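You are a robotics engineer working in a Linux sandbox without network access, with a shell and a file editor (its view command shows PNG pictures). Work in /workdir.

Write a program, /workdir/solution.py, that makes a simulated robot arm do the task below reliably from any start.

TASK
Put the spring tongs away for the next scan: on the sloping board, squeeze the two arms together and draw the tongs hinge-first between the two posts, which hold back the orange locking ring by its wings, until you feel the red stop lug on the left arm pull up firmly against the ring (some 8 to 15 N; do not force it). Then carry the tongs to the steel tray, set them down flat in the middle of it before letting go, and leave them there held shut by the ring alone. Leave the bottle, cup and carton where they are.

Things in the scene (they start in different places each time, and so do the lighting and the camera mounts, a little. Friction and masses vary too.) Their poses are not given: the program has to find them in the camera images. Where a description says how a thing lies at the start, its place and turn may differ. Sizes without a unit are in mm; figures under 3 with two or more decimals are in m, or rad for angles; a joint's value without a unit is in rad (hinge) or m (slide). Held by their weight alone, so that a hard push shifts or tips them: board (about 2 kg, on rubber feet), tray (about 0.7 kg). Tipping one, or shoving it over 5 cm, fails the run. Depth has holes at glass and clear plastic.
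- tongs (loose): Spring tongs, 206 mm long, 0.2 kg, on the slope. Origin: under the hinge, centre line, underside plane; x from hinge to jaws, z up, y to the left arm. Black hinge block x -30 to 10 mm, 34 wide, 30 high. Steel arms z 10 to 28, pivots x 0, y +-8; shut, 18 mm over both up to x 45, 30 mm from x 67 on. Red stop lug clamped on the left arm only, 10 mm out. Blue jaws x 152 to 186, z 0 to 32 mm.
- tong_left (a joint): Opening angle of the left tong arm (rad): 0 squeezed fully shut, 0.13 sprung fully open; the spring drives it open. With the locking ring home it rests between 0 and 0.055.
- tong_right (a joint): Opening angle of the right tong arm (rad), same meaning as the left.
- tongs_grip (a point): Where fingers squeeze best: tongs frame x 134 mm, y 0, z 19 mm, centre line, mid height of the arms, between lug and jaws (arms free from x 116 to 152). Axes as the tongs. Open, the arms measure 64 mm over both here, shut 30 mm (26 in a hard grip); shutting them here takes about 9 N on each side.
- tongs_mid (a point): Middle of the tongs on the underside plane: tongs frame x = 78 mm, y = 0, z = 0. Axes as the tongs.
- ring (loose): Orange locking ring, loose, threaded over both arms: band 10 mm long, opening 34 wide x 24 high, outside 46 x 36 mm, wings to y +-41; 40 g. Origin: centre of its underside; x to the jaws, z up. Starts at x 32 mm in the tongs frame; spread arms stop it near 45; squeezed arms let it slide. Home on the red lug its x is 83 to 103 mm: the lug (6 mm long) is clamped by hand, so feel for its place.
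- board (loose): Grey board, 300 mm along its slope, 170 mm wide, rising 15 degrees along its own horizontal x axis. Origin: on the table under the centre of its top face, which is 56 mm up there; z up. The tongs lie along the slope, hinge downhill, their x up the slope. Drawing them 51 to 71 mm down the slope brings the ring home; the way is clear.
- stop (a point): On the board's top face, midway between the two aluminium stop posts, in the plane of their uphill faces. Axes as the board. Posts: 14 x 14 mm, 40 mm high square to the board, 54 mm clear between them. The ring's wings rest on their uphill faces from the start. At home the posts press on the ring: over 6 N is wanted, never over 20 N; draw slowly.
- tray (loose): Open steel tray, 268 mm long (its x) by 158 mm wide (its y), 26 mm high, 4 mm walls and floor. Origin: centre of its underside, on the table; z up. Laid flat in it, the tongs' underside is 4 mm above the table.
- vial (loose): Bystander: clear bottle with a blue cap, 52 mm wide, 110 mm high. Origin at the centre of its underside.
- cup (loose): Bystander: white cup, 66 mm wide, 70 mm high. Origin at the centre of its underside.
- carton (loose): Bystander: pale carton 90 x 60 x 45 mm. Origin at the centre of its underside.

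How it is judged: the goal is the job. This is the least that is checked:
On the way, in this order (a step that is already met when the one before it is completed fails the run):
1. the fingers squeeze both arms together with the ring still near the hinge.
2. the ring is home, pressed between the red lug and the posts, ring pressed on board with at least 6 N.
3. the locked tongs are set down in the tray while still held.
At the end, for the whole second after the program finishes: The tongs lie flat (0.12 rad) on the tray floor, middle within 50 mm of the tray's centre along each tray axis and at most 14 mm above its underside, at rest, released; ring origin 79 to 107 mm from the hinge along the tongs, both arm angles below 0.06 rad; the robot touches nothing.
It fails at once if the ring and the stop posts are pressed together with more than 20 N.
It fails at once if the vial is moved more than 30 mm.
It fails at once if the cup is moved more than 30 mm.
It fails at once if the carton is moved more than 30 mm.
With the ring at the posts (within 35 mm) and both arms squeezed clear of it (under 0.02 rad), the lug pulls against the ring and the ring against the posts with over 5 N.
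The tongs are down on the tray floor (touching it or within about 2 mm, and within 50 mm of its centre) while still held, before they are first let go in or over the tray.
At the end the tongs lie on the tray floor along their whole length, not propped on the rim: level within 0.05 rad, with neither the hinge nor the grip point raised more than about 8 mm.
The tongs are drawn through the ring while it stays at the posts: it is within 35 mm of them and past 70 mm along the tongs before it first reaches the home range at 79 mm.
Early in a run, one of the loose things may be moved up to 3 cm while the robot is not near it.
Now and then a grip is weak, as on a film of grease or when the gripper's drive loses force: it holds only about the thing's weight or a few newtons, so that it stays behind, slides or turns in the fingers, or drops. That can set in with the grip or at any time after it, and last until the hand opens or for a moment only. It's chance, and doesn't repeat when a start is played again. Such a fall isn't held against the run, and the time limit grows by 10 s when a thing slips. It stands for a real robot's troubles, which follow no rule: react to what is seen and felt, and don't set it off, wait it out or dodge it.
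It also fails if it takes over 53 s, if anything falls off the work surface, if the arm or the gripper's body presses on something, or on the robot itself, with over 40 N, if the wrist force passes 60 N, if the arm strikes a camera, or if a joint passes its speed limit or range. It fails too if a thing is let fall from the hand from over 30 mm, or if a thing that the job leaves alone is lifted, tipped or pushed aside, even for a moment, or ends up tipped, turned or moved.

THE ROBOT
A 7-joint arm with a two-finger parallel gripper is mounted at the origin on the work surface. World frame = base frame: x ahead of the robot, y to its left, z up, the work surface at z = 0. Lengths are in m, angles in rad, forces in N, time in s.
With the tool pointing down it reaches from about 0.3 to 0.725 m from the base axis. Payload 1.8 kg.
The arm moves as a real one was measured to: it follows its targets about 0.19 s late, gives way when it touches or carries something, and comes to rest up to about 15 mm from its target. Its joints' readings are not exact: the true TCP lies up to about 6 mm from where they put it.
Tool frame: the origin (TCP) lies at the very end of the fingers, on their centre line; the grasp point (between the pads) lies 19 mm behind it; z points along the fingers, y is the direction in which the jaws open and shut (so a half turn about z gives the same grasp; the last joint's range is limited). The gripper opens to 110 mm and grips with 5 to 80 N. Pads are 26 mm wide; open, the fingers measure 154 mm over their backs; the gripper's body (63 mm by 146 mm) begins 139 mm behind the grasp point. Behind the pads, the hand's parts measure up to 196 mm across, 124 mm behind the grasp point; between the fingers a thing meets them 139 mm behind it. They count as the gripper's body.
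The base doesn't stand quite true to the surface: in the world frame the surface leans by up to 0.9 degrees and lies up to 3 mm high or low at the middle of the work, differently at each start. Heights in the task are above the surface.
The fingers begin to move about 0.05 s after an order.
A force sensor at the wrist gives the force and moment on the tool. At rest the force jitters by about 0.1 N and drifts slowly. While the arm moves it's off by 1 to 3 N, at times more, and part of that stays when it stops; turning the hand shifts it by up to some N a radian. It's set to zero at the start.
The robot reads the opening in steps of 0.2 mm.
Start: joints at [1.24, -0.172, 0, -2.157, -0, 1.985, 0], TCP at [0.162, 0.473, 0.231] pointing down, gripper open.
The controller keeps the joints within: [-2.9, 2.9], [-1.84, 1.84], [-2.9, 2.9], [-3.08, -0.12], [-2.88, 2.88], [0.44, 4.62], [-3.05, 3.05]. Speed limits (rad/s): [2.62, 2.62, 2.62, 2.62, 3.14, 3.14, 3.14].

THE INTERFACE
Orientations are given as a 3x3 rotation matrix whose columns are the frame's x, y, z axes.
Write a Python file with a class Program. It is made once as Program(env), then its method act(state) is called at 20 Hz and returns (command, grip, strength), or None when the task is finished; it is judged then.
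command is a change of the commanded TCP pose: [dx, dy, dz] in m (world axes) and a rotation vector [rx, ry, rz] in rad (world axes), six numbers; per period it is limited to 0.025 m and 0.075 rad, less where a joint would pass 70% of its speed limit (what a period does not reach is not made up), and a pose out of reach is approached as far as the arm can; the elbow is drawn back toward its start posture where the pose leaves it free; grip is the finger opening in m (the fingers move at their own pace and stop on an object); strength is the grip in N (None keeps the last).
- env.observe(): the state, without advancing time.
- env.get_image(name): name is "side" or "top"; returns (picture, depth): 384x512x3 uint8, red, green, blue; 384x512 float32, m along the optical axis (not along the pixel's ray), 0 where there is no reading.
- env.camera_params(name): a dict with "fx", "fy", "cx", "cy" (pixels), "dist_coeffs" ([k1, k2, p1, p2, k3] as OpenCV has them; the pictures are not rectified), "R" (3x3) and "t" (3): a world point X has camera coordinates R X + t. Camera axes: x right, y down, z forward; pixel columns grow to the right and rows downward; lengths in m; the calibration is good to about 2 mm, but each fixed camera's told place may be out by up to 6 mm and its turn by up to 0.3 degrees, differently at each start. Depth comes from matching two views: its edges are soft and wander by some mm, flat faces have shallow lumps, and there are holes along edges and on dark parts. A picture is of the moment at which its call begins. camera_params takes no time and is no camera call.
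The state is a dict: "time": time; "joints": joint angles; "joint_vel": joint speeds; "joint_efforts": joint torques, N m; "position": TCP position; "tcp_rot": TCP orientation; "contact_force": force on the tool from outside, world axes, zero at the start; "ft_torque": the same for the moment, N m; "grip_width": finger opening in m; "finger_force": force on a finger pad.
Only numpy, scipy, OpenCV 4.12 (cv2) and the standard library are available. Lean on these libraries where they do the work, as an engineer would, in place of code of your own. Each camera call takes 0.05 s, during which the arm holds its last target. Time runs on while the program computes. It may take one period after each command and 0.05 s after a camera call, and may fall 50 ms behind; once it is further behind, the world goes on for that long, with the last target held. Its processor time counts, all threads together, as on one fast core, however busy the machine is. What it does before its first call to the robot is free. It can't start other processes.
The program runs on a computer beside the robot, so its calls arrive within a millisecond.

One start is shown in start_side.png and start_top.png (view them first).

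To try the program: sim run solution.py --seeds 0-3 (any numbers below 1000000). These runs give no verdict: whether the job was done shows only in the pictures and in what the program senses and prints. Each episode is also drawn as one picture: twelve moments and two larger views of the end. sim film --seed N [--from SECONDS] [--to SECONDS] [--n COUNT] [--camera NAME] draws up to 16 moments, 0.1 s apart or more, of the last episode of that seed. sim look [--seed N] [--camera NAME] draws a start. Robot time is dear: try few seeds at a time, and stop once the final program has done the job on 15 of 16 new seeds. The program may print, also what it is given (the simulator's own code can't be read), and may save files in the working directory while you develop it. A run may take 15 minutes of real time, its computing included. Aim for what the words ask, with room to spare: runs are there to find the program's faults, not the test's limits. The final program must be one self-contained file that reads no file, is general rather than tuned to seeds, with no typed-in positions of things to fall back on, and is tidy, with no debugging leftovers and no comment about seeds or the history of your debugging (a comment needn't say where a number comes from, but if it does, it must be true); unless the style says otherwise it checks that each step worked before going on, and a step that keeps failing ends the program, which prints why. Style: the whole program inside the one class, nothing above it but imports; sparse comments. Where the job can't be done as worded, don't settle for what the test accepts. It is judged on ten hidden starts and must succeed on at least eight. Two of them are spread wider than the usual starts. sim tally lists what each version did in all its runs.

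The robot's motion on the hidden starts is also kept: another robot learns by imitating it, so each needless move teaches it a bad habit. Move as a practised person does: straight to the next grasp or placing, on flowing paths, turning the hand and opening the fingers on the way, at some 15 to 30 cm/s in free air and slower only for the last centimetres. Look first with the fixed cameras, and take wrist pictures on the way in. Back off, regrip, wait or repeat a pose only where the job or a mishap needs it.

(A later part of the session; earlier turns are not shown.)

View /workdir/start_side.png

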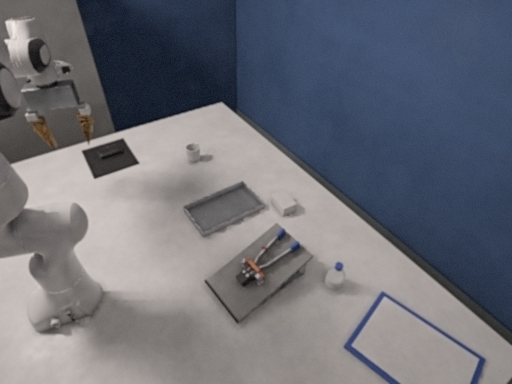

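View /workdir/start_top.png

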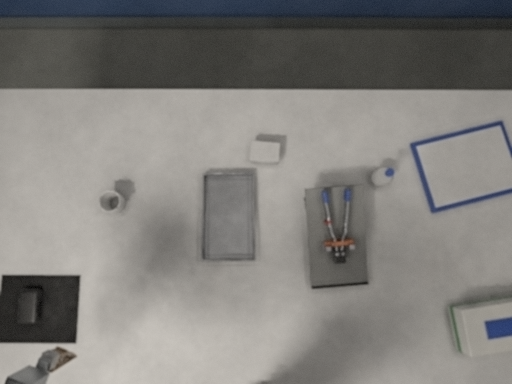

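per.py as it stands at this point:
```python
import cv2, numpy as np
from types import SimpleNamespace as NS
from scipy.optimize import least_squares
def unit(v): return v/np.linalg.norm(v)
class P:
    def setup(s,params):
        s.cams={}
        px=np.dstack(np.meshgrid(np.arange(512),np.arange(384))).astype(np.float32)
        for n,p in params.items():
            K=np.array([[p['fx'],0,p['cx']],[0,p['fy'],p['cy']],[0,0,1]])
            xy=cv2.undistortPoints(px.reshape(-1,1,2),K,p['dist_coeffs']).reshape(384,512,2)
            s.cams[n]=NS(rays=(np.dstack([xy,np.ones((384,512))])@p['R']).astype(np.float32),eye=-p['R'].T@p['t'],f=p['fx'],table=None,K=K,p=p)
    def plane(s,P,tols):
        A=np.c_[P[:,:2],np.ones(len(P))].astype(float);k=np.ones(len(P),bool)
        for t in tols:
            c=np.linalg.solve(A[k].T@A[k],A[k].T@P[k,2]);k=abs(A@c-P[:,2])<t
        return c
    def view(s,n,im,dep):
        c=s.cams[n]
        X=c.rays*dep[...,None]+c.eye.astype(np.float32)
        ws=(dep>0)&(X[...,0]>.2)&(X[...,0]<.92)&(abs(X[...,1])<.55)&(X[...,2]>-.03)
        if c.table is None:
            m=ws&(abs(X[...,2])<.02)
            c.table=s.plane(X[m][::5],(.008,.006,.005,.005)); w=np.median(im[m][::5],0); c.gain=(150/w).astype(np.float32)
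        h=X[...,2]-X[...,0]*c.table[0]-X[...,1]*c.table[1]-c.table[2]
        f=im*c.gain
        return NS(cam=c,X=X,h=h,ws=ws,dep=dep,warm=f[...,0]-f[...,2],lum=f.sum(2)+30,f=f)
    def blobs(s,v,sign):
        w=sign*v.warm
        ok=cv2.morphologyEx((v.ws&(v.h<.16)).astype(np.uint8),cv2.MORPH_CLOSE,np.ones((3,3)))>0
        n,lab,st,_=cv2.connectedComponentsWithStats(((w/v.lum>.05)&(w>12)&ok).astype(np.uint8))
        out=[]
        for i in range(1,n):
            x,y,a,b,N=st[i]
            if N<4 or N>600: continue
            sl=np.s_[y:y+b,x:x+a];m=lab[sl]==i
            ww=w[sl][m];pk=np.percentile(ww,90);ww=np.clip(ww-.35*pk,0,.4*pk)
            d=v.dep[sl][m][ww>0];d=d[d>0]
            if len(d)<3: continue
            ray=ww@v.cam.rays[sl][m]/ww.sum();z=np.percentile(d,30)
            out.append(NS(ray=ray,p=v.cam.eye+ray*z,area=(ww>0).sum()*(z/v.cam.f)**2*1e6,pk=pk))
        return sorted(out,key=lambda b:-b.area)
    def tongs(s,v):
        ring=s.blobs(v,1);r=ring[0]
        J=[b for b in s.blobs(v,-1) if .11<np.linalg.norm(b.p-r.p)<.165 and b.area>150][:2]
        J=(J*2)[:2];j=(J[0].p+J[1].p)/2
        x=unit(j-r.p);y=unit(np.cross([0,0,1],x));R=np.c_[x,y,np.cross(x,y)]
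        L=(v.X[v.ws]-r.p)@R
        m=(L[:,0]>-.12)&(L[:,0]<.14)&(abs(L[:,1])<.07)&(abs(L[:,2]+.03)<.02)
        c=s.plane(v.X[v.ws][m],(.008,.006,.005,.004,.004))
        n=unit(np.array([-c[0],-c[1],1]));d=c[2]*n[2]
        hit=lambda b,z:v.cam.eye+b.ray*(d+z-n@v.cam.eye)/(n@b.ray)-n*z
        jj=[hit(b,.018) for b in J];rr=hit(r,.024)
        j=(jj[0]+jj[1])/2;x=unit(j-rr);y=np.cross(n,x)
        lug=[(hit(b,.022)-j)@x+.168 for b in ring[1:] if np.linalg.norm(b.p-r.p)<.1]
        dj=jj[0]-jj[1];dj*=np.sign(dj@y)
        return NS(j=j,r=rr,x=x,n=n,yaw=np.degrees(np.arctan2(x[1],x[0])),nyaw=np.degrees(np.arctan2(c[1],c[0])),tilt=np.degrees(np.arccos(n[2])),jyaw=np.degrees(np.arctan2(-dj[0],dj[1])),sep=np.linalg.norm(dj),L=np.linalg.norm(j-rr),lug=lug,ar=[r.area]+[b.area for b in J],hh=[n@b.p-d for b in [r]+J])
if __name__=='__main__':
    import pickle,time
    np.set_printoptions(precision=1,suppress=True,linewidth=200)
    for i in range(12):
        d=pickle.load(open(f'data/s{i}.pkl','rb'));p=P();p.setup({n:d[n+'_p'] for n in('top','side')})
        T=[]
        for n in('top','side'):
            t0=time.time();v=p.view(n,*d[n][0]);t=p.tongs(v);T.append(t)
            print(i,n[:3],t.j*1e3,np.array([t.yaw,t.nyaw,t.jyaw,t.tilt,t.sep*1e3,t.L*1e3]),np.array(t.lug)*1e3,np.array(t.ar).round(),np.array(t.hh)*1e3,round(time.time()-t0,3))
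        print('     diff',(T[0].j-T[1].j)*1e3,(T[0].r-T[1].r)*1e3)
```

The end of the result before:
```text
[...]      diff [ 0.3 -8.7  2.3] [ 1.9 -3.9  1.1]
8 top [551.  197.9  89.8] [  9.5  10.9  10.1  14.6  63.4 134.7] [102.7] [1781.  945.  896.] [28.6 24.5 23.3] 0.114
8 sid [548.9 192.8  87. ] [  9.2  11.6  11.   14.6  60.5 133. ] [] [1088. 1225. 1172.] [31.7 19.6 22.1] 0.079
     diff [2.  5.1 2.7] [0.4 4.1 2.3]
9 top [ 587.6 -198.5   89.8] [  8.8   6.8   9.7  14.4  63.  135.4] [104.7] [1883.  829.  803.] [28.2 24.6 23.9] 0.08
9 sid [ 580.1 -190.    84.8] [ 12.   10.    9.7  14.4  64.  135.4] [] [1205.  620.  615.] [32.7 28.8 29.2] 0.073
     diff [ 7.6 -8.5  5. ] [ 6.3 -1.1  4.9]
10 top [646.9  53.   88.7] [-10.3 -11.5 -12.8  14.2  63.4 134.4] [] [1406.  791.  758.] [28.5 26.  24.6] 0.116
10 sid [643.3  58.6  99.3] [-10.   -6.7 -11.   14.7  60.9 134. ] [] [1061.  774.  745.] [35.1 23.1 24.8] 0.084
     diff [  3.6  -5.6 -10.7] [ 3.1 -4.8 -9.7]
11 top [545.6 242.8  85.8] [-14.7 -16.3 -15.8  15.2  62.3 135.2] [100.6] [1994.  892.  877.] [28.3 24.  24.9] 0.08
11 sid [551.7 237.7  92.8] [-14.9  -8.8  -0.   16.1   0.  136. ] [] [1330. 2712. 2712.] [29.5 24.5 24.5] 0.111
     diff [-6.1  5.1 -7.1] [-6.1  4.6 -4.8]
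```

```bash
cd /workdir; cat > ex1.py <<'E'
import sys; sys.path.insert(0,'/workdir')
import numpy as np,pickle,time,cv2
from scipy.spatial.transform import Rotation as Ro
exec(open('/workdir/per.py').read().split("if __name__")[0])
class Program(P):
    def __init__(s,env):
        s.env=env;s.setup({n:env.camera_params(n) for n in('top','side')});s.g=s.run();s.log=[];s.im=[];s.ph='';s.w=.11;s.f=20
    def act(s,st):
        s.st=st
        try: p,R=next(s.g)
        except StopIteration:
            f='/workdir/data/e%d.pkl'%int(time.time()*1000%1e7);print(f)
            pickle.dump(dict(log=s.log,im=s.im,cams={n:c.p for n,c in s.cams.items()},T=[vars(t) for t in s.T]),open(f,'wb'));return None
        d=np.r_[p-s.cp,Ro.from_matrix(R@s.cR.T).as_rotvec()];s.cp,s.cR=p.copy(),R
        s.log.append(dict(st,cp=p.copy(),cR=R,ph=s.ph,w=s.w))
        return d,s.w,s.f
    def pic(s,n):
        st=s.env.observe();im=s.env.get_image(n);s.im.append((s.ph,n,st,im));return im
    def go(s,p,R,T):
        p0,R0=s.cp,s.cR;rv=Ro.from_matrix(R@R0.T).as_rotvec();N=int(T/.05)
        for i in range(1,N+1):
            u=i/N;u=u**3*(10-15*u+6*u*u);yield p0+(p-p0)*u,Ro.from_rotvec(rv*u).as_matrix()@R0
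    def wait(s,T):
        for i in range(int(T/.05)): yield s.cp,s.cR
    def run(s):
        s.cp,s.cR=s.st['position'].copy(),s.st['tcp_rot'].copy()
        s.T=T=[s.tongs(s.view(n,*s.pic(n))) for n in('top','side')]
        j=(T[0].j+T[1].j)/2;x=T[0].x;n=T[0].n;y=np.cross(n,x);R=np.c_[x,-y,-n]
        g=j-.036*x
        s.ph='app';s.w=.092
        yield from s.go(g+n*.09,R,3.5);yield from s.wait(.8)
        s.ph='pre';s.pic('side');s.pic('top')
        b=g+n*.09-s.st['position'];print('rest err',b*1e3,Ro.from_matrix(R@s.st['tcp_rot'].T).as_rotvec())
        yield from s.go(g+n*.03+b,R,1);yield from s.wait(.6)
        s.ph='down';s.pic('side')
        e=g+n*.03-s.st['position'];print('rest err',e*1e3)
        yield from s.go(s.cp+e,R,.3);yield from s.wait(.3)
        f0=s.st['contact_force']
        while (s.st['contact_force']-f0)@n<5: yield s.cp-n*.001,R
        yield from s.wait(.5);s.ph='touch';s.pic('side')
        print('touch',(s.st['position']-g)@np.c_[x,y,n]*1e3,s.st['contact_force']-f0)
        z=s.st['position']@n
        while s.st['position']@n<z+.002: yield s.cp+n*.0005,R
        s.ph='close';s.w=0;s.f=60
        yield from s.wait(1.5);s.ph='draw';s.pic('side');print('width',s.st['grip_width'])
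        f0=s.st['contact_force'];p0=s.st['position']
        while (s.st['contact_force']-f0)@x<11 and (p0-s.st['position'])@x<.085: yield s.cp-x*(.0015 if (p0-s.st['position'])@x<.04 else .0005),R
        s.ph='hold';yield from s.wait(.6);s.pic('side');print('drawn',(p0-s.st['position'])@x,(s.st['contact_force']-f0)@x)
        s.ph='relax'
        while (s.st['contact_force']-f0)@x>2: yield s.cp+x*.0005,R
        s.ph='lift';xh=unit(x*[1,1,0]);Rh=np.c_[xh,np.cross([0,0,-1],xh),[0,0,-1]]
        yield from s.go(s.cp+[0,0,.025],Rh,1.2);s.pic('side')
        yield from s.go(s.cp+[0,0,.05],Rh,1);yield from s.wait(1);s.pic('side');s.pic('top')
        yield from s.wait(1);s.pic('side')
E
sim run ex1.py --seeds 0-1; ls pics
```

```text
seed 0: ran (25.9 s)
  peaks (forces smoothed over 0.04 s; joint_speed as a share of its limit): {'wrist_N': 11.33, 'joint_speed': 0.22}
  printed:
    rest err [9.32455786 3.34425869 1.94724776] [ 0.0142639  -0.01450179 -0.01000615]
    rest err [-1.23468947  0.32433945  0.12288878]
    touch [-2.18567673  1.0759242   2.1868093 ] [-3.10546389 -0.50559642  4.46596869]
    width 0.023
    drawn 0.05653383908626496 11.415467389506842
    /workdir/data/e5607248.pkl
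seed 1: ran (26.05 s)
  peaks (forces smoothed over 0.04 s; joint_speed as a share of its limit): {'wrist_N': 12.25, 'joint_speed': 0.33}
  printed:
    rest err [-0.8653359  -3.29782977  5.60608705] [-0.00305437  0.00745346  0.00422959]
    rest err [ 6.21674483 -2.13702086 -1.67027858]
    touch [0.35046387 3.71291942 8.93590244] [-2.52190048  0.79395523  4.86428323]
    width 0.0235
    drawn 0.0534691062904791 11.445630495855934
    /workdir/data/e5629156.pkl
seed 0 drawn, picture: /workdir/pics/film_14_0.png
seed 1 drawn, picture: /workdir/pics/film_14_1.png
2 run
film_14_0.png
film_14_1.png
```

View /workdir/pics/film_14_0.png

```bash
cd /workdir; cat > pl.py <<'E'
import pickle,sys,numpy as np,cv2
from scipy.spatial.transform import Rotation as Ro
np.set_printoptions(precision=1,suppress=True,linewidth=200,formatter={'float':lambda x:'%6.1f'%x})
d=pickle.load(open(sys.argv[1],'rb'));T=d['T'][0];B=np.c_[T['x'],np.cross(T['n'],T['x']),T['n']]
for l in d['log'][::int(sys.argv[2])]:
    print('%5.2f %5s'%(l['time'],l['ph']),(l['position']-T['j'])@B*1e3,(l['cp']-l['position'])@B*1e3,Ro.from_matrix(l['cR']@l['tcp_rot'].T).as_rotvec()@B*1e3,l['contact_force']@B,l['ft_torque']@B*100,'%.1f %.1f'%(l['grip_width']*1e3,l['finger_force']))
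E
python3 pl.py data/e5607248.pkl 3
cat > pi.py <<'E'
import pickle,sys,numpy as np,cv2
rows=[]
for f in sys.argv[1:]:
  d=pickle.load(open(f,'rb'));t=[]
  for ph,n,st,(im,dep) in d['im']:
    if n!='side' or ph=='':continue
    p=d['cams'][n];q=p['R']@st['position']+p['t'];x,y=int(q[0]/q[2]*p['fx']+p['cx']),int(q[1]/q[2]*p['fy']+p['cy'])
    t.append(cv2.resize(im[y-55:y+35,x-55:x+35,::-1],(400,400),interpolation=cv2.INTER_CUBIC))
  rows+=[np.hstack(t[:4]),np.hstack(t[4:8])]
cv2.imwrite('o.png',np.vstack(rows))
E
python3 pi.py data/e5607248.pkl data/e5629156.pkl
```

View /workdir/o.png

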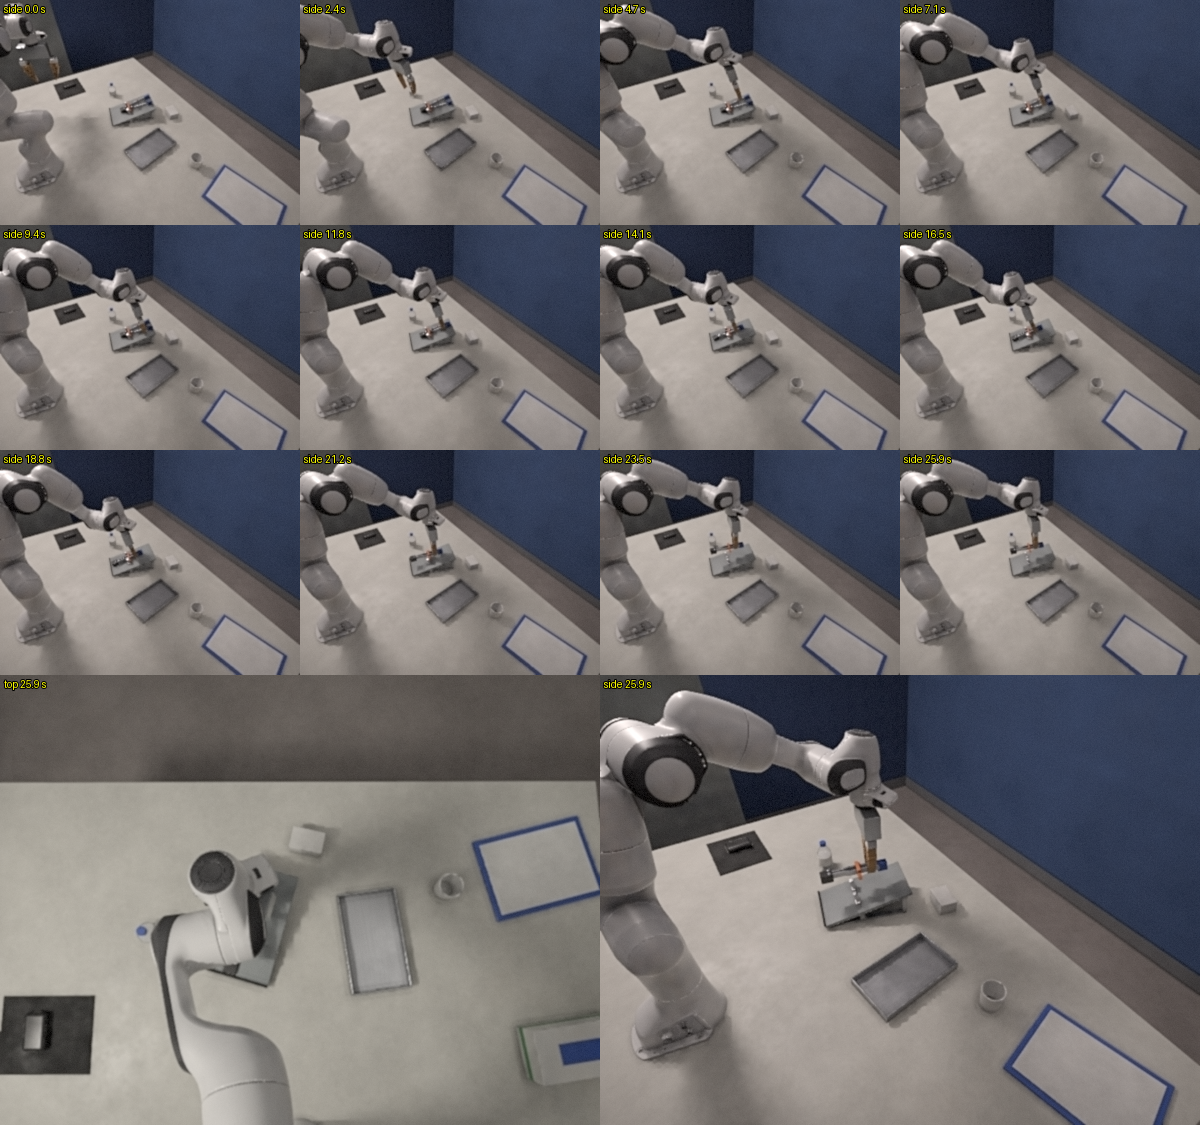

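```text
 0.00   app [-548.6  229.6  283.9] [   0.0   -0.0   -0.0] [  -0.0   -0.0   -0.0] [   0.0    0.0    0.0] [  -0.4   -0.3   -0.4] 110.5 0.0
 0.25   app [-548.7  229.6  283.9] [   0.9   -0.4   -0.3] [  -0.3   -0.4   -2.6] [  -0.0   -0.1   -0.0] [   0.7   -0.7   -1.5] 95.5 0.0
 0.40   app [-548.6  229.6  283.9] [   4.3   -2.0   -1.7] [  -1.6   -1.8  -12.9] [   0.0    0.0    0.1] [   0.0   -0.5   -0.6] 92.2 0.0
 0.55   app [-548.2  229.2  283.4] [  11.4   -5.0   -4.0] [  -3.3   -5.1  -34.0] [  -0.5    0.0   -0.1] [   1.5    5.4    0.1] 92.0 0.0
 0.70   app [-544.5  227.5  280.8] [  20.1   -8.9   -6.2] [  -1.7  -11.3  -59.8] [  -1.1   -0.0    0.3] [   2.8    7.6   -1.3] 92.0 0.0
 0.85   app [-536.1  223.5  275.9] [  29.4  -12.9   -8.0] [   4.1  -21.0  -85.7] [  -0.2   -0.2    0.2] [   9.1    6.9   -2.0] 92.0 0.0
 1.00   app [-521.5  217.2  269.6] [  37.7  -17.0  -10.5] [   7.3  -28.6 -111.4] [  -0.6    0.7   -0.6] [   6.6    6.3   -0.8] 92.0 0.0
 1.15   app [-500.4  208.7  262.0] [  44.8  -21.3  -13.7] [   5.4  -33.1 -135.4] [  -0.0    0.6   -0.1] [   6.5    6.8   -1.2] 92.0 0.0
 1.30   app [-474.1  197.4  252.6] [  50.9  -24.7  -16.7] [   2.4  -36.8 -156.9] [  -1.5   -0.2    0.2] [   3.0    9.0    0.8] 92.0 0.0
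 1.45   app [-443.0  183.5  241.1] [  56.1  -27.2  -19.1] [  -0.8  -40.0 -174.9] [   0.1   -0.9   -0.1] [   0.8   12.9    0.9] 92.0 0.0
 1.60   app [-408.1  167.4  227.9] [  60.1  -28.8  -20.8] [  -4.0  -42.7 -188.6] [  -0.0    1.2    0.4] [   0.3   13.1   -0.4] 92.0 0.0
 1.75   app [-370.3  149.6  213.5] [  62.8  -29.4  -21.9] [  -7.3  -44.7 -197.4] [  -0.2    0.9   -0.3] [  -2.6   15.5    1.2] 92.0 0.0
 1.90   app [-331.0  130.6  198.6] [  64.3  -28.9  -22.6] [ -11.0  -45.6 -200.8] [   1.2   -0.0   -0.5] [  -3.0   16.8    1.4] 92.0 0.0
 2.05   app [-291.6  110.1  185.5] [  65.1  -26.5  -24.8] [ -17.2  -44.6 -198.3] [   2.1    0.4   -0.2] [  -9.6   23.6    2.0] 92.0 0.0
 2.20   app [-253.2   90.0  172.1] [  64.8  -23.7  -26.0] [ -23.3  -42.2 -190.5] [   0.0   -1.0    0.7] [  -8.0   24.3    2.5] 92.0 0.0
 2.35   app [-218.2   70.4  156.6] [  64.9  -20.0  -24.0] [ -26.2  -41.1 -178.3] [   0.8   -0.5   -0.8] [ -14.0   30.5    2.3] 92.0 0.0
 2.50   app [-184.1   53.4  142.4] [  61.9  -17.2  -21.7] [ -26.0  -39.3 -161.8] [   0.4   -0.9   -0.6] [ -10.8   33.3    1.6] 92.0 0.0
 2.65   app [-151.2   38.2  129.8] [  55.4  -14.0  -19.2] [ -21.5  -34.5 -142.8] [   1.6   -0.7   -0.1] [ -10.4   36.5    0.5] 92.0 0.0
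 2.80   app [-121.7   24.6  118.4] [  47.2  -10.0  -16.0] [ -13.4  -28.4 -122.2] [   1.8   -0.7   -1.5] [  -6.1   37.7   -1.3] 92.0 0.0
 2.95   app [ -97.0   12.9  108.8] [  38.4   -5.5  -12.4] [  -3.9  -22.3 -100.3] [   2.0   -0.6    0.3] [  -4.2   41.3    0.0] 92.0 0.0
 3.10   app [ -77.5    3.8  101.1] [  29.6   -1.3   -8.8] [   4.7  -17.2  -77.8] [   1.8    0.0    0.1] [  -1.2   42.6   -2.3] 92.0 0.0
 3.25   app [ -63.4   -2.6   95.4] [  21.5    2.4   -5.4] [  10.2  -14.1  -55.2] [   1.6   -1.2    0.1] [   0.2   44.1   -2.0] 92.0 0.0
 3.40   app [ -53.9   -7.0   91.6] [  14.4    5.7   -2.6] [  14.5  -11.6  -35.7] [   1.2   -1.5    0.2] [   1.2   45.6   -1.5] 92.0 0.0
 3.55   app [ -48.9   -8.9   89.7] [   9.8    7.5   -0.8] [  17.3   -9.9  -22.8] [   1.2   -1.1   -0.4] [   4.6   48.7   -3.6] 92.0 0.0
 3.70   app [ -47.3   -8.7   89.1] [   8.2    7.2   -0.2] [  17.7   -9.2  -17.4] [   1.0   -1.0   -0.2] [   5.2   48.0   -4.7] 92.0 0.0
 3.85   app [ -47.2   -7.9   89.3] [   8.1    6.4   -0.3] [  16.7   -9.1  -15.9] [   1.0   -1.0   -0.2] [   4.4   51.5   -2.2] 92.0 0.0
 4.00   app [ -47.3   -7.4   89.3] [   8.2    6.0   -0.3] [  16.0   -9.4  -15.3] [   0.7   -0.9   -0.2] [   4.7   49.8   -2.4] 92.0 0.0
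 4.15   app [ -47.4   -7.3   89.2] [   8.3    5.9   -0.3] [  15.4   -9.7  -14.7] [   0.8   -0.9   -0.1] [   3.8   50.4   -4.1] 92.0 0.0
 4.30   app [ -47.4   -7.3   89.2] [   8.3    5.8   -0.2] [  14.9  -10.0  -14.3] [   1.0   -0.9   -0.1] [   2.8   51.3   -1.3] 92.0 0.0
 4.55   pre [ -47.5   -7.1   89.1] [   8.4    5.6   -0.7] [  14.1  -10.5  -13.8] [   1.0   -0.8   -0.1] [   3.7   49.6   -3.8] 92.0 0.0
 4.70   pre [ -47.5   -7.0   89.0] [   9.3    6.2   -6.3] [  13.8  -10.8  -13.6] [   0.9   -1.0    0.1] [   2.4   50.2   -3.1] 92.0 0.0
 4.85   pre [ -47.5   -6.9   87.7] [  11.0    7.3  -17.9] [  13.6  -10.9  -13.5] [   1.1   -1.3    0.1] [   2.8   49.7   -3.4] 92.0 0.0
 5.00   pre [ -46.4   -6.4   81.0] [  12.2    8.4  -27.8] [  13.3   -9.2  -13.6] [   1.5   -1.2    0.5] [   2.8   52.1   -0.9] 92.0 0.0
 5.15   pre [ -45.1   -5.9   67.0] [  12.9    9.3  -28.4] [  14.8   -8.1  -14.3] [  -0.2   -1.8   -0.1] [   3.3   50.3   -2.8] 92.0 0.0
 5.30   pre [ -43.5   -5.2   49.5] [  12.5    9.3  -19.2] [  17.6   -8.7  -15.0] [   1.6   -1.1   -0.7] [   5.0   49.1   -3.3] 92.0 0.0
 5.45   pre [ -42.0   -4.3   34.9] [  11.2    8.6   -6.2] [  20.1  -10.3  -15.2] [   1.1   -1.2   -0.3] [   4.6   50.4   -4.1] 92.0 0.0
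 5.60   pre [ -40.6   -3.5   27.8] [   9.8    7.8    0.9] [  21.4  -11.3  -15.6] [   1.0   -1.0   -0.5] [   5.4   49.1   -3.5] 92.0 0.0
 5.75   pre [ -39.3   -2.6   27.5] [   8.5    6.9    1.2] [  20.2  -10.4  -15.5] [   1.4   -1.2    0.1] [   5.0   50.2   -3.0] 92.0 0.0
 5.90   pre [ -38.1   -1.8   28.4] [   7.3    6.0    0.4] [  18.3   -8.7  -15.1] [   1.3   -1.1    0.1] [   4.0   46.9   -3.3] 92.0 0.0
 6.05  down [ -37.9   -1.4   28.5] [   7.0    5.7    0.3] [  17.3   -8.8  -14.7] [   1.1   -1.0   -0.1] [   4.8   49.2   -3.1] 92.0 0.0
 6.25  down [ -38.0   -1.3   28.4] [   6.1    5.5    0.7] [  16.4   -9.4  -14.1] [   1.0   -1.0   -0.2] [   4.2   50.2   -1.6] 92.0 0.0
 6.40  down [ -38.2   -0.9   28.4] [   6.3    5.1    0.8] [  15.7   -9.8  -13.5] [   1.1   -1.0   -0.3] [   4.8   48.7   -4.7] 92.0 0.0
 6.55  down [ -38.5   -0.4   28.4] [   6.6    4.6    0.8] [  14.9  -10.2  -13.1] [   1.1   -1.1   -0.1] [   4.2   48.8   -2.6] 92.0 0.0
 6.70  down [ -38.7   -0.1   28.3] [   6.7    4.3   -2.1] [  14.3  -10.7  -12.6] [   1.3   -0.8   -0.1] [   3.0   49.5   -2.4] 92.0 0.0
 6.85  down [ -38.8   -0.2   28.2] [   6.8    4.4   -5.0] [  13.8  -11.1  -12.1] [   1.3   -0.8    0.1] [   4.8   49.7   -3.8] 92.0 0.0
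 7.00  down [ -39.1   -0.5   27.0] [   7.2    4.8   -6.9] [  14.0  -12.5  -11.6] [   1.0   -0.8    0.2] [   4.1   49.6   -4.2] 92.0 0.0
 7.15  down [ -39.4   -0.6   24.3] [   7.4    4.9   -7.1] [  13.9  -13.2  -11.2] [   1.2   -0.6    0.5] [   3.0   49.6   -4.1] 92.0 0.0
 7.30  down [ -39.8   -0.6   20.8] [   7.8    4.9   -6.7] [  13.7  -13.9  -11.0] [   1.2   -0.9   -0.2] [   2.3   47.4   -4.0] 92.0 0.0
 7.45  down [ -40.1   -0.6   17.5] [   8.2    4.8   -6.4] [  13.4  -14.4  -10.7] [   1.1   -0.8   -0.1] [   3.2   49.0   -3.6] 92.0 0.0
 7.60  down [ -40.4   -0.5   14.5] [   8.4    4.8   -6.4] [  12.9  -14.7  -10.4] [   1.3   -0.7   -0.2] [   4.4   47.3   -3.1] 92.0 0.0
 7.75  down [ -40.6   -0.5   11.6] [   8.6    4.8   -6.5] [  12.5  -15.0  -10.1] [   1.0   -0.7    0.0] [   5.2   47.5   -4.5] 92.0 0.0
 7.90  down [ -40.8   -0.5    8.7] [   8.9    4.8   -6.6] [  12.1  -15.2   -9.8] [   1.3   -0.5    0.2] [   3.4   48.0   -2.5] 92.0 0.0
 8.05  down [ -41.1   -0.5    5.8] [   9.1    4.8   -6.6] [  11.7  -15.5   -9.5] [   1.1   -0.6   -0.2] [   3.9   47.3   -2.7] 92.0 0.0
 8.20  down [ -41.4   -0.5    2.8] [   9.4    4.8   -6.6] [  11.4  -15.7   -9.3] [   1.0   -0.8    0.2] [   4.2   49.3   -1.7] 92.0 0.0
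 8.35  down [ -41.3   -0.4    1.1] [   9.3    4.7   -7.0] [  10.6  -15.3   -9.0] [  -0.5   -2.4    5.2] [ -19.9  105.6    3.5] 92.0 2.2
 8.50  down [ -41.3   -0.4    1.1] [   9.3    4.6   -7.0] [  10.3  -15.4   -8.8] [  -0.5   -2.2    4.7] [ -24.1  109.4    3.8] 92.0 2.3
 8.65  down [ -41.3   -0.4    1.1] [   9.3    4.6   -7.0] [  10.1  -15.5   -8.6] [  -0.5   -2.4    4.8] [ -25.3  109.9    5.6] 92.0 2.3
 8.80  down [ -41.3   -0.4    1.1] [   9.3    4.6   -6.9] [   9.9  -15.7   -8.5] [  -0.5   -2.3    5.0] [ -25.0  107.5    6.8] 92.0 2.4
 9.00 touch [ -41.3   -0.4    1.1] [   9.3    4.6   -5.4] [   9.6  -15.9   -8.3] [  -0.5   -2.4    5.2] [ -27.8  107.2    4.3] 92.0 2.4
 9.15 touch [ -41.3   -0.4    1.1] [   9.3    4.6   -3.9] [   9.5  -16.0   -8.2] [  -0.5   -2.5    5.2] [ -29.6  107.1    5.6] 92.0 2.4
 9.30 touch [ -41.2   -0.3    1.1] [   9.3    4.6   -2.4] [   9.3  -15.9   -8.1] [  -0.7   -2.7    5.0] [ -36.1  112.9    6.2] 92.0 2.4
 9.45 touch [ -41.2   -0.3    1.1] [   9.2    4.5   -1.0] [   9.1  -16.0   -8.0] [  -0.8   -2.8    4.9] [ -42.9  119.4    6.8] 92.0 2.3
 9.60 touch [ -41.2   -0.2    1.2] [   9.2    4.5    0.5] [   8.9  -16.0   -7.9] [  -0.9   -2.9    4.8] [ -47.9  123.2    7.6] 92.0 2.2
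 9.75 touch [ -41.1   -0.2    1.2] [   9.1    4.4    2.0] [   8.6  -16.0   -7.8] [  -1.1   -3.2    4.3] [ -51.5  125.3    6.8] 92.0 2.0
 9.90 touch [ -41.1   -0.1    1.2] [   9.1    4.4    3.4] [   8.4  -16.0   -7.7] [  -1.1   -3.0    4.0] [ -51.6  123.8    6.6] 92.0 1.9
10.05 touch [ -40.3    0.6    1.8] [   8.3    3.7    4.4] [   7.3  -14.7   -7.8] [   0.7   -1.1    0.3] [  -0.9   53.8   -2.5] 92.0 0.1
10.20 touch [ -39.2    2.1    2.8] [   7.2    2.2    4.9] [   5.5  -12.6   -7.6] [   1.0   -0.8   -0.0] [   3.0   49.7   -2.4] 92.0 0.0
10.35 close [ -38.4    3.0    3.4] [   6.4    1.3    4.7] [   4.4  -11.2   -7.6] [   1.2   -1.3   -0.2] [  -0.5   47.7   -3.0] 92.0 0.0
10.50 close [ -37.8    3.0    3.7] [   5.8    1.2    4.4] [   3.9  -10.5   -7.0] [   1.5   -0.7   -0.8] [   4.8   42.6   -5.6] 46.5 5.8
10.65 close [ -37.8    3.1    3.7] [   5.8    1.2    4.4] [   3.8  -10.6   -6.7] [   0.8   -1.1   -0.3] [  -5.1   66.4   -0.6] 23.0 59.9
10.80 close [ -37.8    3.1    3.7] [   5.9    1.1    4.5] [   3.7  -10.6   -6.7] [   0.7   -1.3    0.0] [ -10.9   61.9    0.4] 23.0 59.9
10.95 close [ -37.8    3.1    3.7] [   5.9    1.2    4.5] [   3.6  -10.7   -6.6] [   0.7   -1.3    0.4] [ -14.0   63.8    0.8] 23.0 59.9
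11.10 close [ -37.8    3.1    3.7] [   5.9    1.2    4.5] [   3.4  -10.8   -6.5] [   0.7   -1.5    0.7] [ -16.2   65.3    2.7] 23.0 59.9
11.25 close [ -37.9    3.1    3.7] [   5.9    1.2    4.5] [   3.3  -10.9   -6.4] [   0.7   -1.5    0.9] [ -17.7   65.2    3.6] 23.0 59.9
11.40 close [ -37.9    3.1    3.7] [   5.9    1.2    4.5] [   3.2  -10.9   -6.3] [   0.6   -1.6    1.3] [ -19.7   66.6    3.2] 23.0 59.9
11.55 close [ -37.9    3.1    3.7] [   5.9    1.2    4.5] [   3.2  -11.0   -6.3] [   0.6   -1.5    1.4] [ -22.8   70.3    3.2] 23.0 59.9
11.70 close [ -37.9    3.1    3.7] [   5.9    1.1    4.5] [   3.0  -11.1   -6.2] [   0.4   -1.7    1.4] [ -25.3   72.2    3.7] 23.0 59.9
11.90  draw [ -37.9    3.1    3.7] [   2.9    1.1    4.5] [   2.9  -11.1   -6.2] [   0.4   -1.7    1.6] [ -28.4   76.6    5.0] 23.0 59.9
12.05  draw [ -37.9    3.2    3.7] [  -1.6    1.1    4.5] [   2.9  -11.1   -6.2] [   0.5   -2.1    1.6] [ -41.2   68.0    1.9] 23.0 59.9
12.20  draw [ -37.9    3.2    3.7] [  -6.0    1.1    4.5] [   4.0  -10.4   -6.2] [   1.6   -2.3    1.3] [ -42.7   40.7    4.6] 23.0 59.9
12.35  draw [ -38.9    3.5    3.6] [  -9.6    0.7    4.6] [   5.5  -10.2   -5.9] [   2.4   -1.1    0.7] [ -13.5   14.8    2.5] 23.0 59.9
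12.50  draw [ -42.5    4.3    3.6] [ -10.5   -0.1    4.6] [   6.4  -12.4   -4.8] [   2.4   -0.7    0.6] [  -2.6   11.6   -3.0] 23.0 59.9
12.65  draw [ -46.8    4.8    3.6] [ -10.7   -0.6    4.6] [   6.1  -13.2   -3.9] [   2.4   -0.8    0.8] [   2.1   12.9   -3.5] 23.0 59.9
12.80  draw [ -51.2    4.9    3.5] [ -10.8   -0.6    4.7] [   5.6  -13.3   -3.2] [   2.2   -0.5    0.6] [   5.4   10.7   -4.4] 23.0 59.9
12.95  draw [ -55.6    4.7    3.5] [ -10.9   -0.4    4.7] [   5.4  -13.4   -2.7] [   2.5   -1.2    0.8] [   6.9   10.2   -4.2] 23.0 59.9
13.10  draw [ -59.6    4.1    3.5] [ -11.4    0.1    4.7] [   5.6  -12.9   -2.7] [   2.8   -0.7    0.3] [  -0.4   -1.5   -3.1] 23.0 59.9
13.25  draw [ -62.8    3.2    3.4] [ -12.6    1.1    4.7] [   5.8  -11.4   -2.1] [   3.0   -1.2    0.2] [  -5.7   -3.1   -3.4] 23.0 59.9
13.40  draw [ -67.6    2.9    3.4] [ -12.4    1.3    4.8] [   6.3  -12.6   -1.7] [   2.3   -1.1    0.6] [   3.6   14.5   -1.4] 23.0 59.9
13.55  draw [ -73.0    3.2    3.4] [ -11.5    1.1    4.8] [   6.9  -13.6   -2.3] [   2.0   -0.8    0.6] [  -1.2   10.3   -2.4] 23.0 59.9
13.70  draw [ -77.9    3.4    3.3] [ -10.1    0.8    4.8] [   6.8  -14.0   -2.3] [   2.4   -1.3    0.3] [  -3.6    7.4   -2.2] 23.0 59.9
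13.85  draw [ -82.4    3.4    3.3] [  -7.1    0.8    4.8] [   6.9  -14.2   -2.1] [   1.9   -0.9    0.6] [   5.2   14.4   -4.0] 23.0 59.9
14.00  draw [ -85.7    3.4    3.3] [  -5.3    0.8    4.9] [   6.9  -14.9   -2.0] [   1.7   -0.6    0.7] [   5.9   15.5   -4.3] 23.0 59.9
14.15  draw [ -87.5    3.3    3.3] [  -5.0    0.9    4.9] [   6.8  -15.0   -1.8] [   1.8   -0.4    0.4] [   8.6   16.3   -4.3] 23.0 59.9
14.30  draw [ -88.8    3.3    3.3] [  -5.2    1.0    4.9] [   6.8  -14.8   -1.7] [   2.0   -0.7    0.4] [  10.3   15.0   -4.4] 23.0 59.9
14.45  draw [ -90.2    3.2    3.3] [  -5.2    1.1    4.9] [   6.9  -14.8   -1.6] [   2.0   -0.9    0.3] [   6.6   15.6   -5.2] 23.0 59.9
14.60  draw [ -91.7    3.1    3.3] [  -5.3    1.1    4.9] [   7.1  -14.8   -1.6] [   2.0   -0.8    0.3] [   6.7   15.5   -3.8] 23.0 59.9
14.75  draw [ -93.2    3.1    3.3] [  -5.2    1.1    4.9] [   7.2  -14.9   -1.6] [   2.0   -1.1    0.2] [   5.9   15.1   -4.2] 23.0 59.9
14.90  draw [ -94.2    3.1    3.3] [  -5.8    1.1    4.9] [   6.9  -13.7   -1.6] [   2.9   -1.6    0.2] [ -13.4  -15.2   -4.8] 23.0 59.9
15.05  draw [ -94.2    3.1    3.3] [  -7.3    1.1    4.9] [   6.6  -11.6   -1.6] [   3.7   -1.3   -0.4] [  -2.4  -27.4   -3.6] 23.0 59.9
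15.20  draw [ -94.2    3.1    3.2] [  -8.8    1.1    4.9] [   6.2   -9.6   -1.7] [   4.2   -1.4   -0.6] [  -6.5  -43.2   -3.9] 23.0 59.9
15.35  draw [ -94.2    3.2    3.2] [ -10.3    1.1    4.9] [   5.7   -7.6   -1.8] [   4.9   -1.4   -0.9] [  -6.1  -56.8   -2.8] 23.0 59.9
15.50  draw [ -94.2    3.2    3.3] [ -11.8    1.1    4.9] [   5.2   -5.5   -1.8] [   5.5   -1.5   -1.1] [  -9.0  -73.1   -1.3] 23.0 59.9
15.65  draw [ -94.2    3.2    3.3] [ -13.3    1.0    4.9] [   4.8   -3.5   -1.7] [   6.3   -1.6   -1.5] [ -12.5  -93.5   -1.6] 23.0 59.9
15.80  draw [ -94.3    3.2    3.4] [ -14.7    1.0    4.8] [   4.3   -1.5   -1.6] [   6.7   -1.4   -1.6] [ -16.7 -105.0   -0.9] 23.0 59.9
15.95  draw [ -94.3    3.2    3.5] [ -16.2    1.0    4.7] [   3.9    0.5   -1.4] [   7.3   -1.3   -2.0] [ -17.7 -124.6   -1.2] 23.0 59.9
16.10  draw [ -94.3    3.3    3.6] [ -17.7    1.0    4.6] [   3.4    2.6   -1.3] [   8.1   -1.5   -1.9] [ -23.9 -142.8    0.6] 23.0 59.9
16.25  draw [ -94.3    3.3    3.7] [ -19.2    1.0    4.5] [   2.9    4.6   -1.2] [   8.5   -1.7   -2.2] [ -26.8 -157.6   -1.3] 23.0 59.9
16.40  draw [ -94.3    3.3    3.8] [ -20.7    0.9    4.4] [   2.5    6.6   -1.1] [   9.0   -1.9   -2.3] [ -34.0 -177.8   -0.3] 23.0 59.9
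16.55  draw [ -94.3    3.3    3.9] [ -22.1    0.9    4.3] [   2.1    8.5   -0.9] [   9.6   -1.7   -2.4] [ -35.9 -191.1   -0.9] 23.0 59.9
16.70  draw [ -94.4    3.3    4.0] [ -23.6    0.9    4.2] [   1.7   10.5   -0.8] [  10.3   -1.9   -2.8] [ -42.6 -213.8    0.1] 23.0 59.9
16.85  draw [ -94.4    3.3    4.1] [ -25.1    0.9    4.1] [   1.3   12.4   -0.6] [  11.0   -1.8   -3.0] [ -45.0 -228.8   -1.9] 23.0 59.9
17.00  hold [ -94.4    3.3    4.2] [ -25.6    0.9    4.0] [   0.9   14.4   -0.6] [  11.8   -2.3   -3.2] [ -56.3 -252.4   -1.2] 23.0 59.9
17.15  hold [ -94.4    3.4    4.2] [ -25.6    0.9    4.0] [   0.7   15.9   -0.7] [  11.9   -2.4   -3.5] [ -55.7 -258.9   -2.5] 23.0 59.9
17.30  hold [ -94.4    3.4    4.2] [ -25.6    0.8    4.0] [   0.6   16.2   -0.7] [  11.9   -2.4   -3.5] [ -55.4 -258.5   -1.0] 23.0 59.9
17.45  hold [ -94.4    3.4    4.2] [ -25.6    0.9    4.0] [   0.7   16.2   -0.7] [  12.0   -2.2   -3.4] [ -55.4 -257.6    0.4] 23.0 59.9
17.65 relax [ -94.4    3.4    4.2] [ -24.1    0.9    4.0] [   0.7   16.2   -0.6] [  11.9   -2.3   -3.6] [ -55.1 -256.4   -1.6] 23.0 59.9
17.80 relax [ -94.4    3.4    4.2] [ -22.6    0.9    4.0] [   0.7   16.2   -0.6] [  11.8   -2.1   -3.5] [ -53.1 -253.7   -2.1] 23.0 59.9
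17.95 relax [ -94.4    3.4    4.2] [ -21.1    0.9    4.0] [   0.7   16.3   -0.6] [  11.6   -2.0   -3.5] [ -46.7 -248.3   -3.2] 23.0 59.9
18.10 relax [ -94.4    3.3    4.2] [ -19.6    0.9    4.0] [   0.7   16.3   -0.6] [  11.6   -1.8   -3.5] [ -39.4 -242.4   -2.9] 23.0 59.9
18.25 relax [ -94.4    3.3    4.2] [ -18.1    1.0    4.0] [   0.7   16.2   -0.5] [  11.2   -1.7   -3.3] [ -32.7 -234.6   -2.6] 23.0 59.9
18.40 relax [ -94.4    3.3    4.2] [ -16.6    1.0    4.0] [   0.7   16.2   -0.5] [  11.1   -1.3   -3.3] [ -24.0 -227.1   -2.5] 23.0 59.9
18.55 relax [ -94.3    3.3    4.2] [ -15.2    1.0    4.0] [   0.7   16.3   -0.4] [  10.4   -1.2   -3.4] [ -22.0 -205.5   -2.8] 23.0 59.9
18.70 relax [ -94.3    3.3    4.2] [ -13.7    1.0    4.0] [   0.7   16.3   -0.5] [   9.6   -1.5   -2.7] [ -26.2 -179.1   -2.2] 23.0 59.9
18.85 relax [ -94.2    3.3    4.2] [ -12.3    1.0    3.9] [   0.6   16.4   -0.4] [   8.9   -1.4   -2.7] [ -22.5 -157.6   -2.3] 23.0 59.9
19.00 relax [ -94.2    3.3    4.3] [ -10.8    1.0    3.9] [   0.6   16.5   -0.4] [   8.3   -1.4   -2.7] [ -20.2 -137.4   -0.7] 23.0 59.9
19.15 relax [ -94.1    3.3    4.3] [  -9.4    1.0    3.9] [   0.6   16.5   -0.3] [   7.8   -1.2   -2.8] [ -16.9 -115.8   -2.5] 23.0 59.9
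19.30 relax [ -94.1    3.3    4.3] [  -7.9    1.0    3.9] [   0.6   16.6   -0.2] [   7.1   -1.1   -2.7] [ -13.9  -97.8   -1.3] 23.0 59.9
19.45 relax [ -94.0    3.3    4.3] [  -6.5    1.0    3.8] [   0.6   16.7   -0.2] [   6.2   -1.3   -2.1] [ -16.6  -72.7   -2.1] 23.0 59.9
19.60 relax [ -94.0    3.3    4.4] [  -5.0    1.0    3.8] [   0.5   16.7   -0.2] [   5.6   -1.2   -1.6] [ -20.4  -45.6   -0.7] 23.0 59.9
19.75 relax [ -93.9    3.3    4.4] [  -3.6    1.0    3.8] [   0.5   16.8   -0.2] [   4.8   -1.3   -1.5] [ -19.0  -21.1   -0.5] 23.0 59.9
19.90 relax [ -93.9    3.3    4.4] [  -2.1    1.0    3.8] [   0.5   16.8   -0.1] [   3.9   -1.4   -1.0] [ -21.0    3.9   -0.3] 23.0 59.9
20.05 relax [ -93.8    3.2    4.5] [  -0.7    1.0    3.7] [   0.8   16.5    0.1] [   3.2   -1.1   -0.9] [  -8.3   28.1   -1.5] 23.0 59.9
20.20 relax [ -93.8    3.0    4.6] [   0.8    1.2    3.5] [   1.6   15.3    1.3] [   2.5   -0.9   -0.1] [  -0.9   48.0    3.3] 23.0 59.9
20.35  lift [ -93.8    2.8    4.9] [   0.9    1.4    3.7] [   2.3   18.5    2.8] [   1.9   -0.9   -0.2] [  -0.7   60.5    2.4] 23.0 59.9
20.50  lift [ -93.9    2.7    5.1] [   1.6    1.6    5.8] [   2.2   41.2    3.7] [   2.5   -1.2   -1.4] [  -7.3   28.3    3.4] 23.0 59.9
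20.65  lift [ -94.1    2.0    6.6] [   3.0    2.3    8.9] [   1.7   76.9    6.1] [   2.3   -0.6   -3.8] [  14.1   -5.4   -6.5] 23.0 59.9
20.80  lift [ -94.5    0.2    9.5] [   4.9    4.1   11.7] [   4.0  104.4    8.5] [   1.6   -1.0   -3.1] [   9.6   -4.4   -7.5] 23.0 59.9
20.95  lift [ -94.7   -2.0   14.9] [   6.6    6.4   11.8] [   9.1  109.2    8.9] [   0.5   -1.4   -2.7] [   5.3   13.8   -4.5] 23.0 59.9
21.10  lift [ -94.6   -3.2   21.8] [   7.5    7.6    8.8] [  13.0   90.6    8.2] [   1.1   -0.7   -2.5] [   8.9   13.6   -2.8] 23.0 59.9
21.25  lift [ -92.5   -2.9   27.1] [   5.9    7.3    5.1] [  14.7   60.0    7.5] [   1.5   -0.8   -2.1] [   6.2   -2.3   -2.9] 23.0 59.9
21.40  lift [ -89.8   -2.2   28.9] [   3.1    6.6    3.5] [  15.4   33.6    6.8] [   0.9   -0.5   -2.3] [   5.2  -16.2   -3.4] 23.0 59.9
21.60  lift [ -88.2   -0.9   27.4] [   2.3    5.3    7.8] [  15.9   22.0    5.8] [   0.7   -0.7   -2.8] [   6.5  -17.8   -3.7] 23.0 59.9
21.75  lift [ -88.7   -0.1   27.2] [   5.0    4.6   16.6] [  16.5   19.2    4.8] [   0.1   -0.4   -3.0] [   6.1  -12.6   -1.8] 23.0 59.9
21.90  lift [ -87.4    0.5   30.1] [   7.1    4.1   26.5] [  17.6   16.9    4.1] [   0.2   -1.0   -2.7] [   5.3  -15.5   -3.8] 23.0 59.9
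22.05  lift [ -83.3    1.6   36.7] [   6.3    3.1   32.6] [  18.9   15.1    4.2] [   0.3   -1.0   -2.9] [   8.5  -18.9   -2.2] 23.0 59.9
22.20  lift [ -78.3    2.5   47.9] [   3.6    2.2   30.0] [  19.4   14.9    4.8] [   0.3   -0.7   -3.3] [   5.9  -19.5   -4.1] 23.0 59.9
22.35  lift [ -74.2    2.9   60.5] [   0.2    1.8   20.2] [  18.8   16.4    5.3] [   0.3   -0.4   -2.4] [   6.3  -20.2   -3.0] 23.0 59.9
22.50  lift [ -72.2    3.0   68.7] [  -1.8    1.7   12.0] [  17.8   17.9    5.6] [   0.5   -1.0   -1.8] [   7.2  -17.9   -2.2] 23.0 59.9
22.65  lift [ -72.2    2.9   70.5] [  -1.8    1.8   10.3] [  17.8   17.7    5.5] [   0.5   -1.0   -2.8] [   5.9  -19.2   -3.9] 23.0 59.9
22.80  lift [ -72.6    2.7   70.4] [  -1.4    2.0   10.3] [  18.3   16.7    5.4] [   0.6   -0.9   -2.9] [   6.7  -17.7   -3.4] 23.0 59.9
22.95  lift [ -72.6    2.7   70.4] [  -1.4    2.0   10.3] [  18.3   16.5    5.3] [   0.6   -0.9   -2.7] [   7.6  -19.1   -2.2] 23.0 59.9
23.10  lift [ -72.6    2.7   70.4] [  -1.4    2.0   10.3] [  18.3   16.4    5.4] [   0.5   -0.9   -2.7] [   5.0  -19.0   -4.4] 23.0 59.9
23.25  lift [ -72.6    2.7   70.4] [  -1.4    2.0   10.3] [  18.3   16.4    5.4] [   0.6   -0.9   -2.8] [   5.7  -17.9   -3.2] 23.0 59.9
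23.40  lift [ -72.6    2.7   70.4] [  -1.4    2.0   10.3] [  18.2   16.4    5.4] [   0.6   -0.9   -2.7] [   6.4  -20.1   -3.0] 23.0 59.9
23.65  lift [ -72.6    2.7   70.5] [  -1.4    2.0   10.3] [  18.2   16.4    5.4] [   0.6   -1.1   -2.7] [   7.6  -19.5   -2.2] 23.0 59.9
23.80  lift [ -72.6    2.7   70.4] [  -1.3    2.0   10.3] [  18.2   16.4    5.4] [   0.6   -1.0   -2.7] [   6.5  -17.5   -2.8] 23.0 59.9
23.95  lift [ -72.6    2.7   70.4] [  -1.4    2.0   10.3] [  18.2   16.4    5.4] [   0.6   -0.9   -2.8] [   6.6  -19.6   -2.6] 23.0 59.9
24.10  lift [ -72.6    2.7   70.4] [  -1.3    2.0   10.3] [  18.1   16.4    5.3] [   0.6   -1.0   -2.8] [   6.8  -18.0   -2.9] 23.0 59.9
24.25  lift [ -72.6    2.7   70.4] [  -1.3    2.0   10.3] [  18.1   16.4    5.4] [   0.6   -0.9   -2.7] [   5.7  -19.4   -2.1] 23.0 59.9
24.40  lift [ -72.6    2.7   70.4] [  -1.3    2.0   10.3] [  18.1   16.3    5.4] [   0.6   -1.0   -2.8] [   7.5  -18.3   -3.4] 23.0 59.9
```

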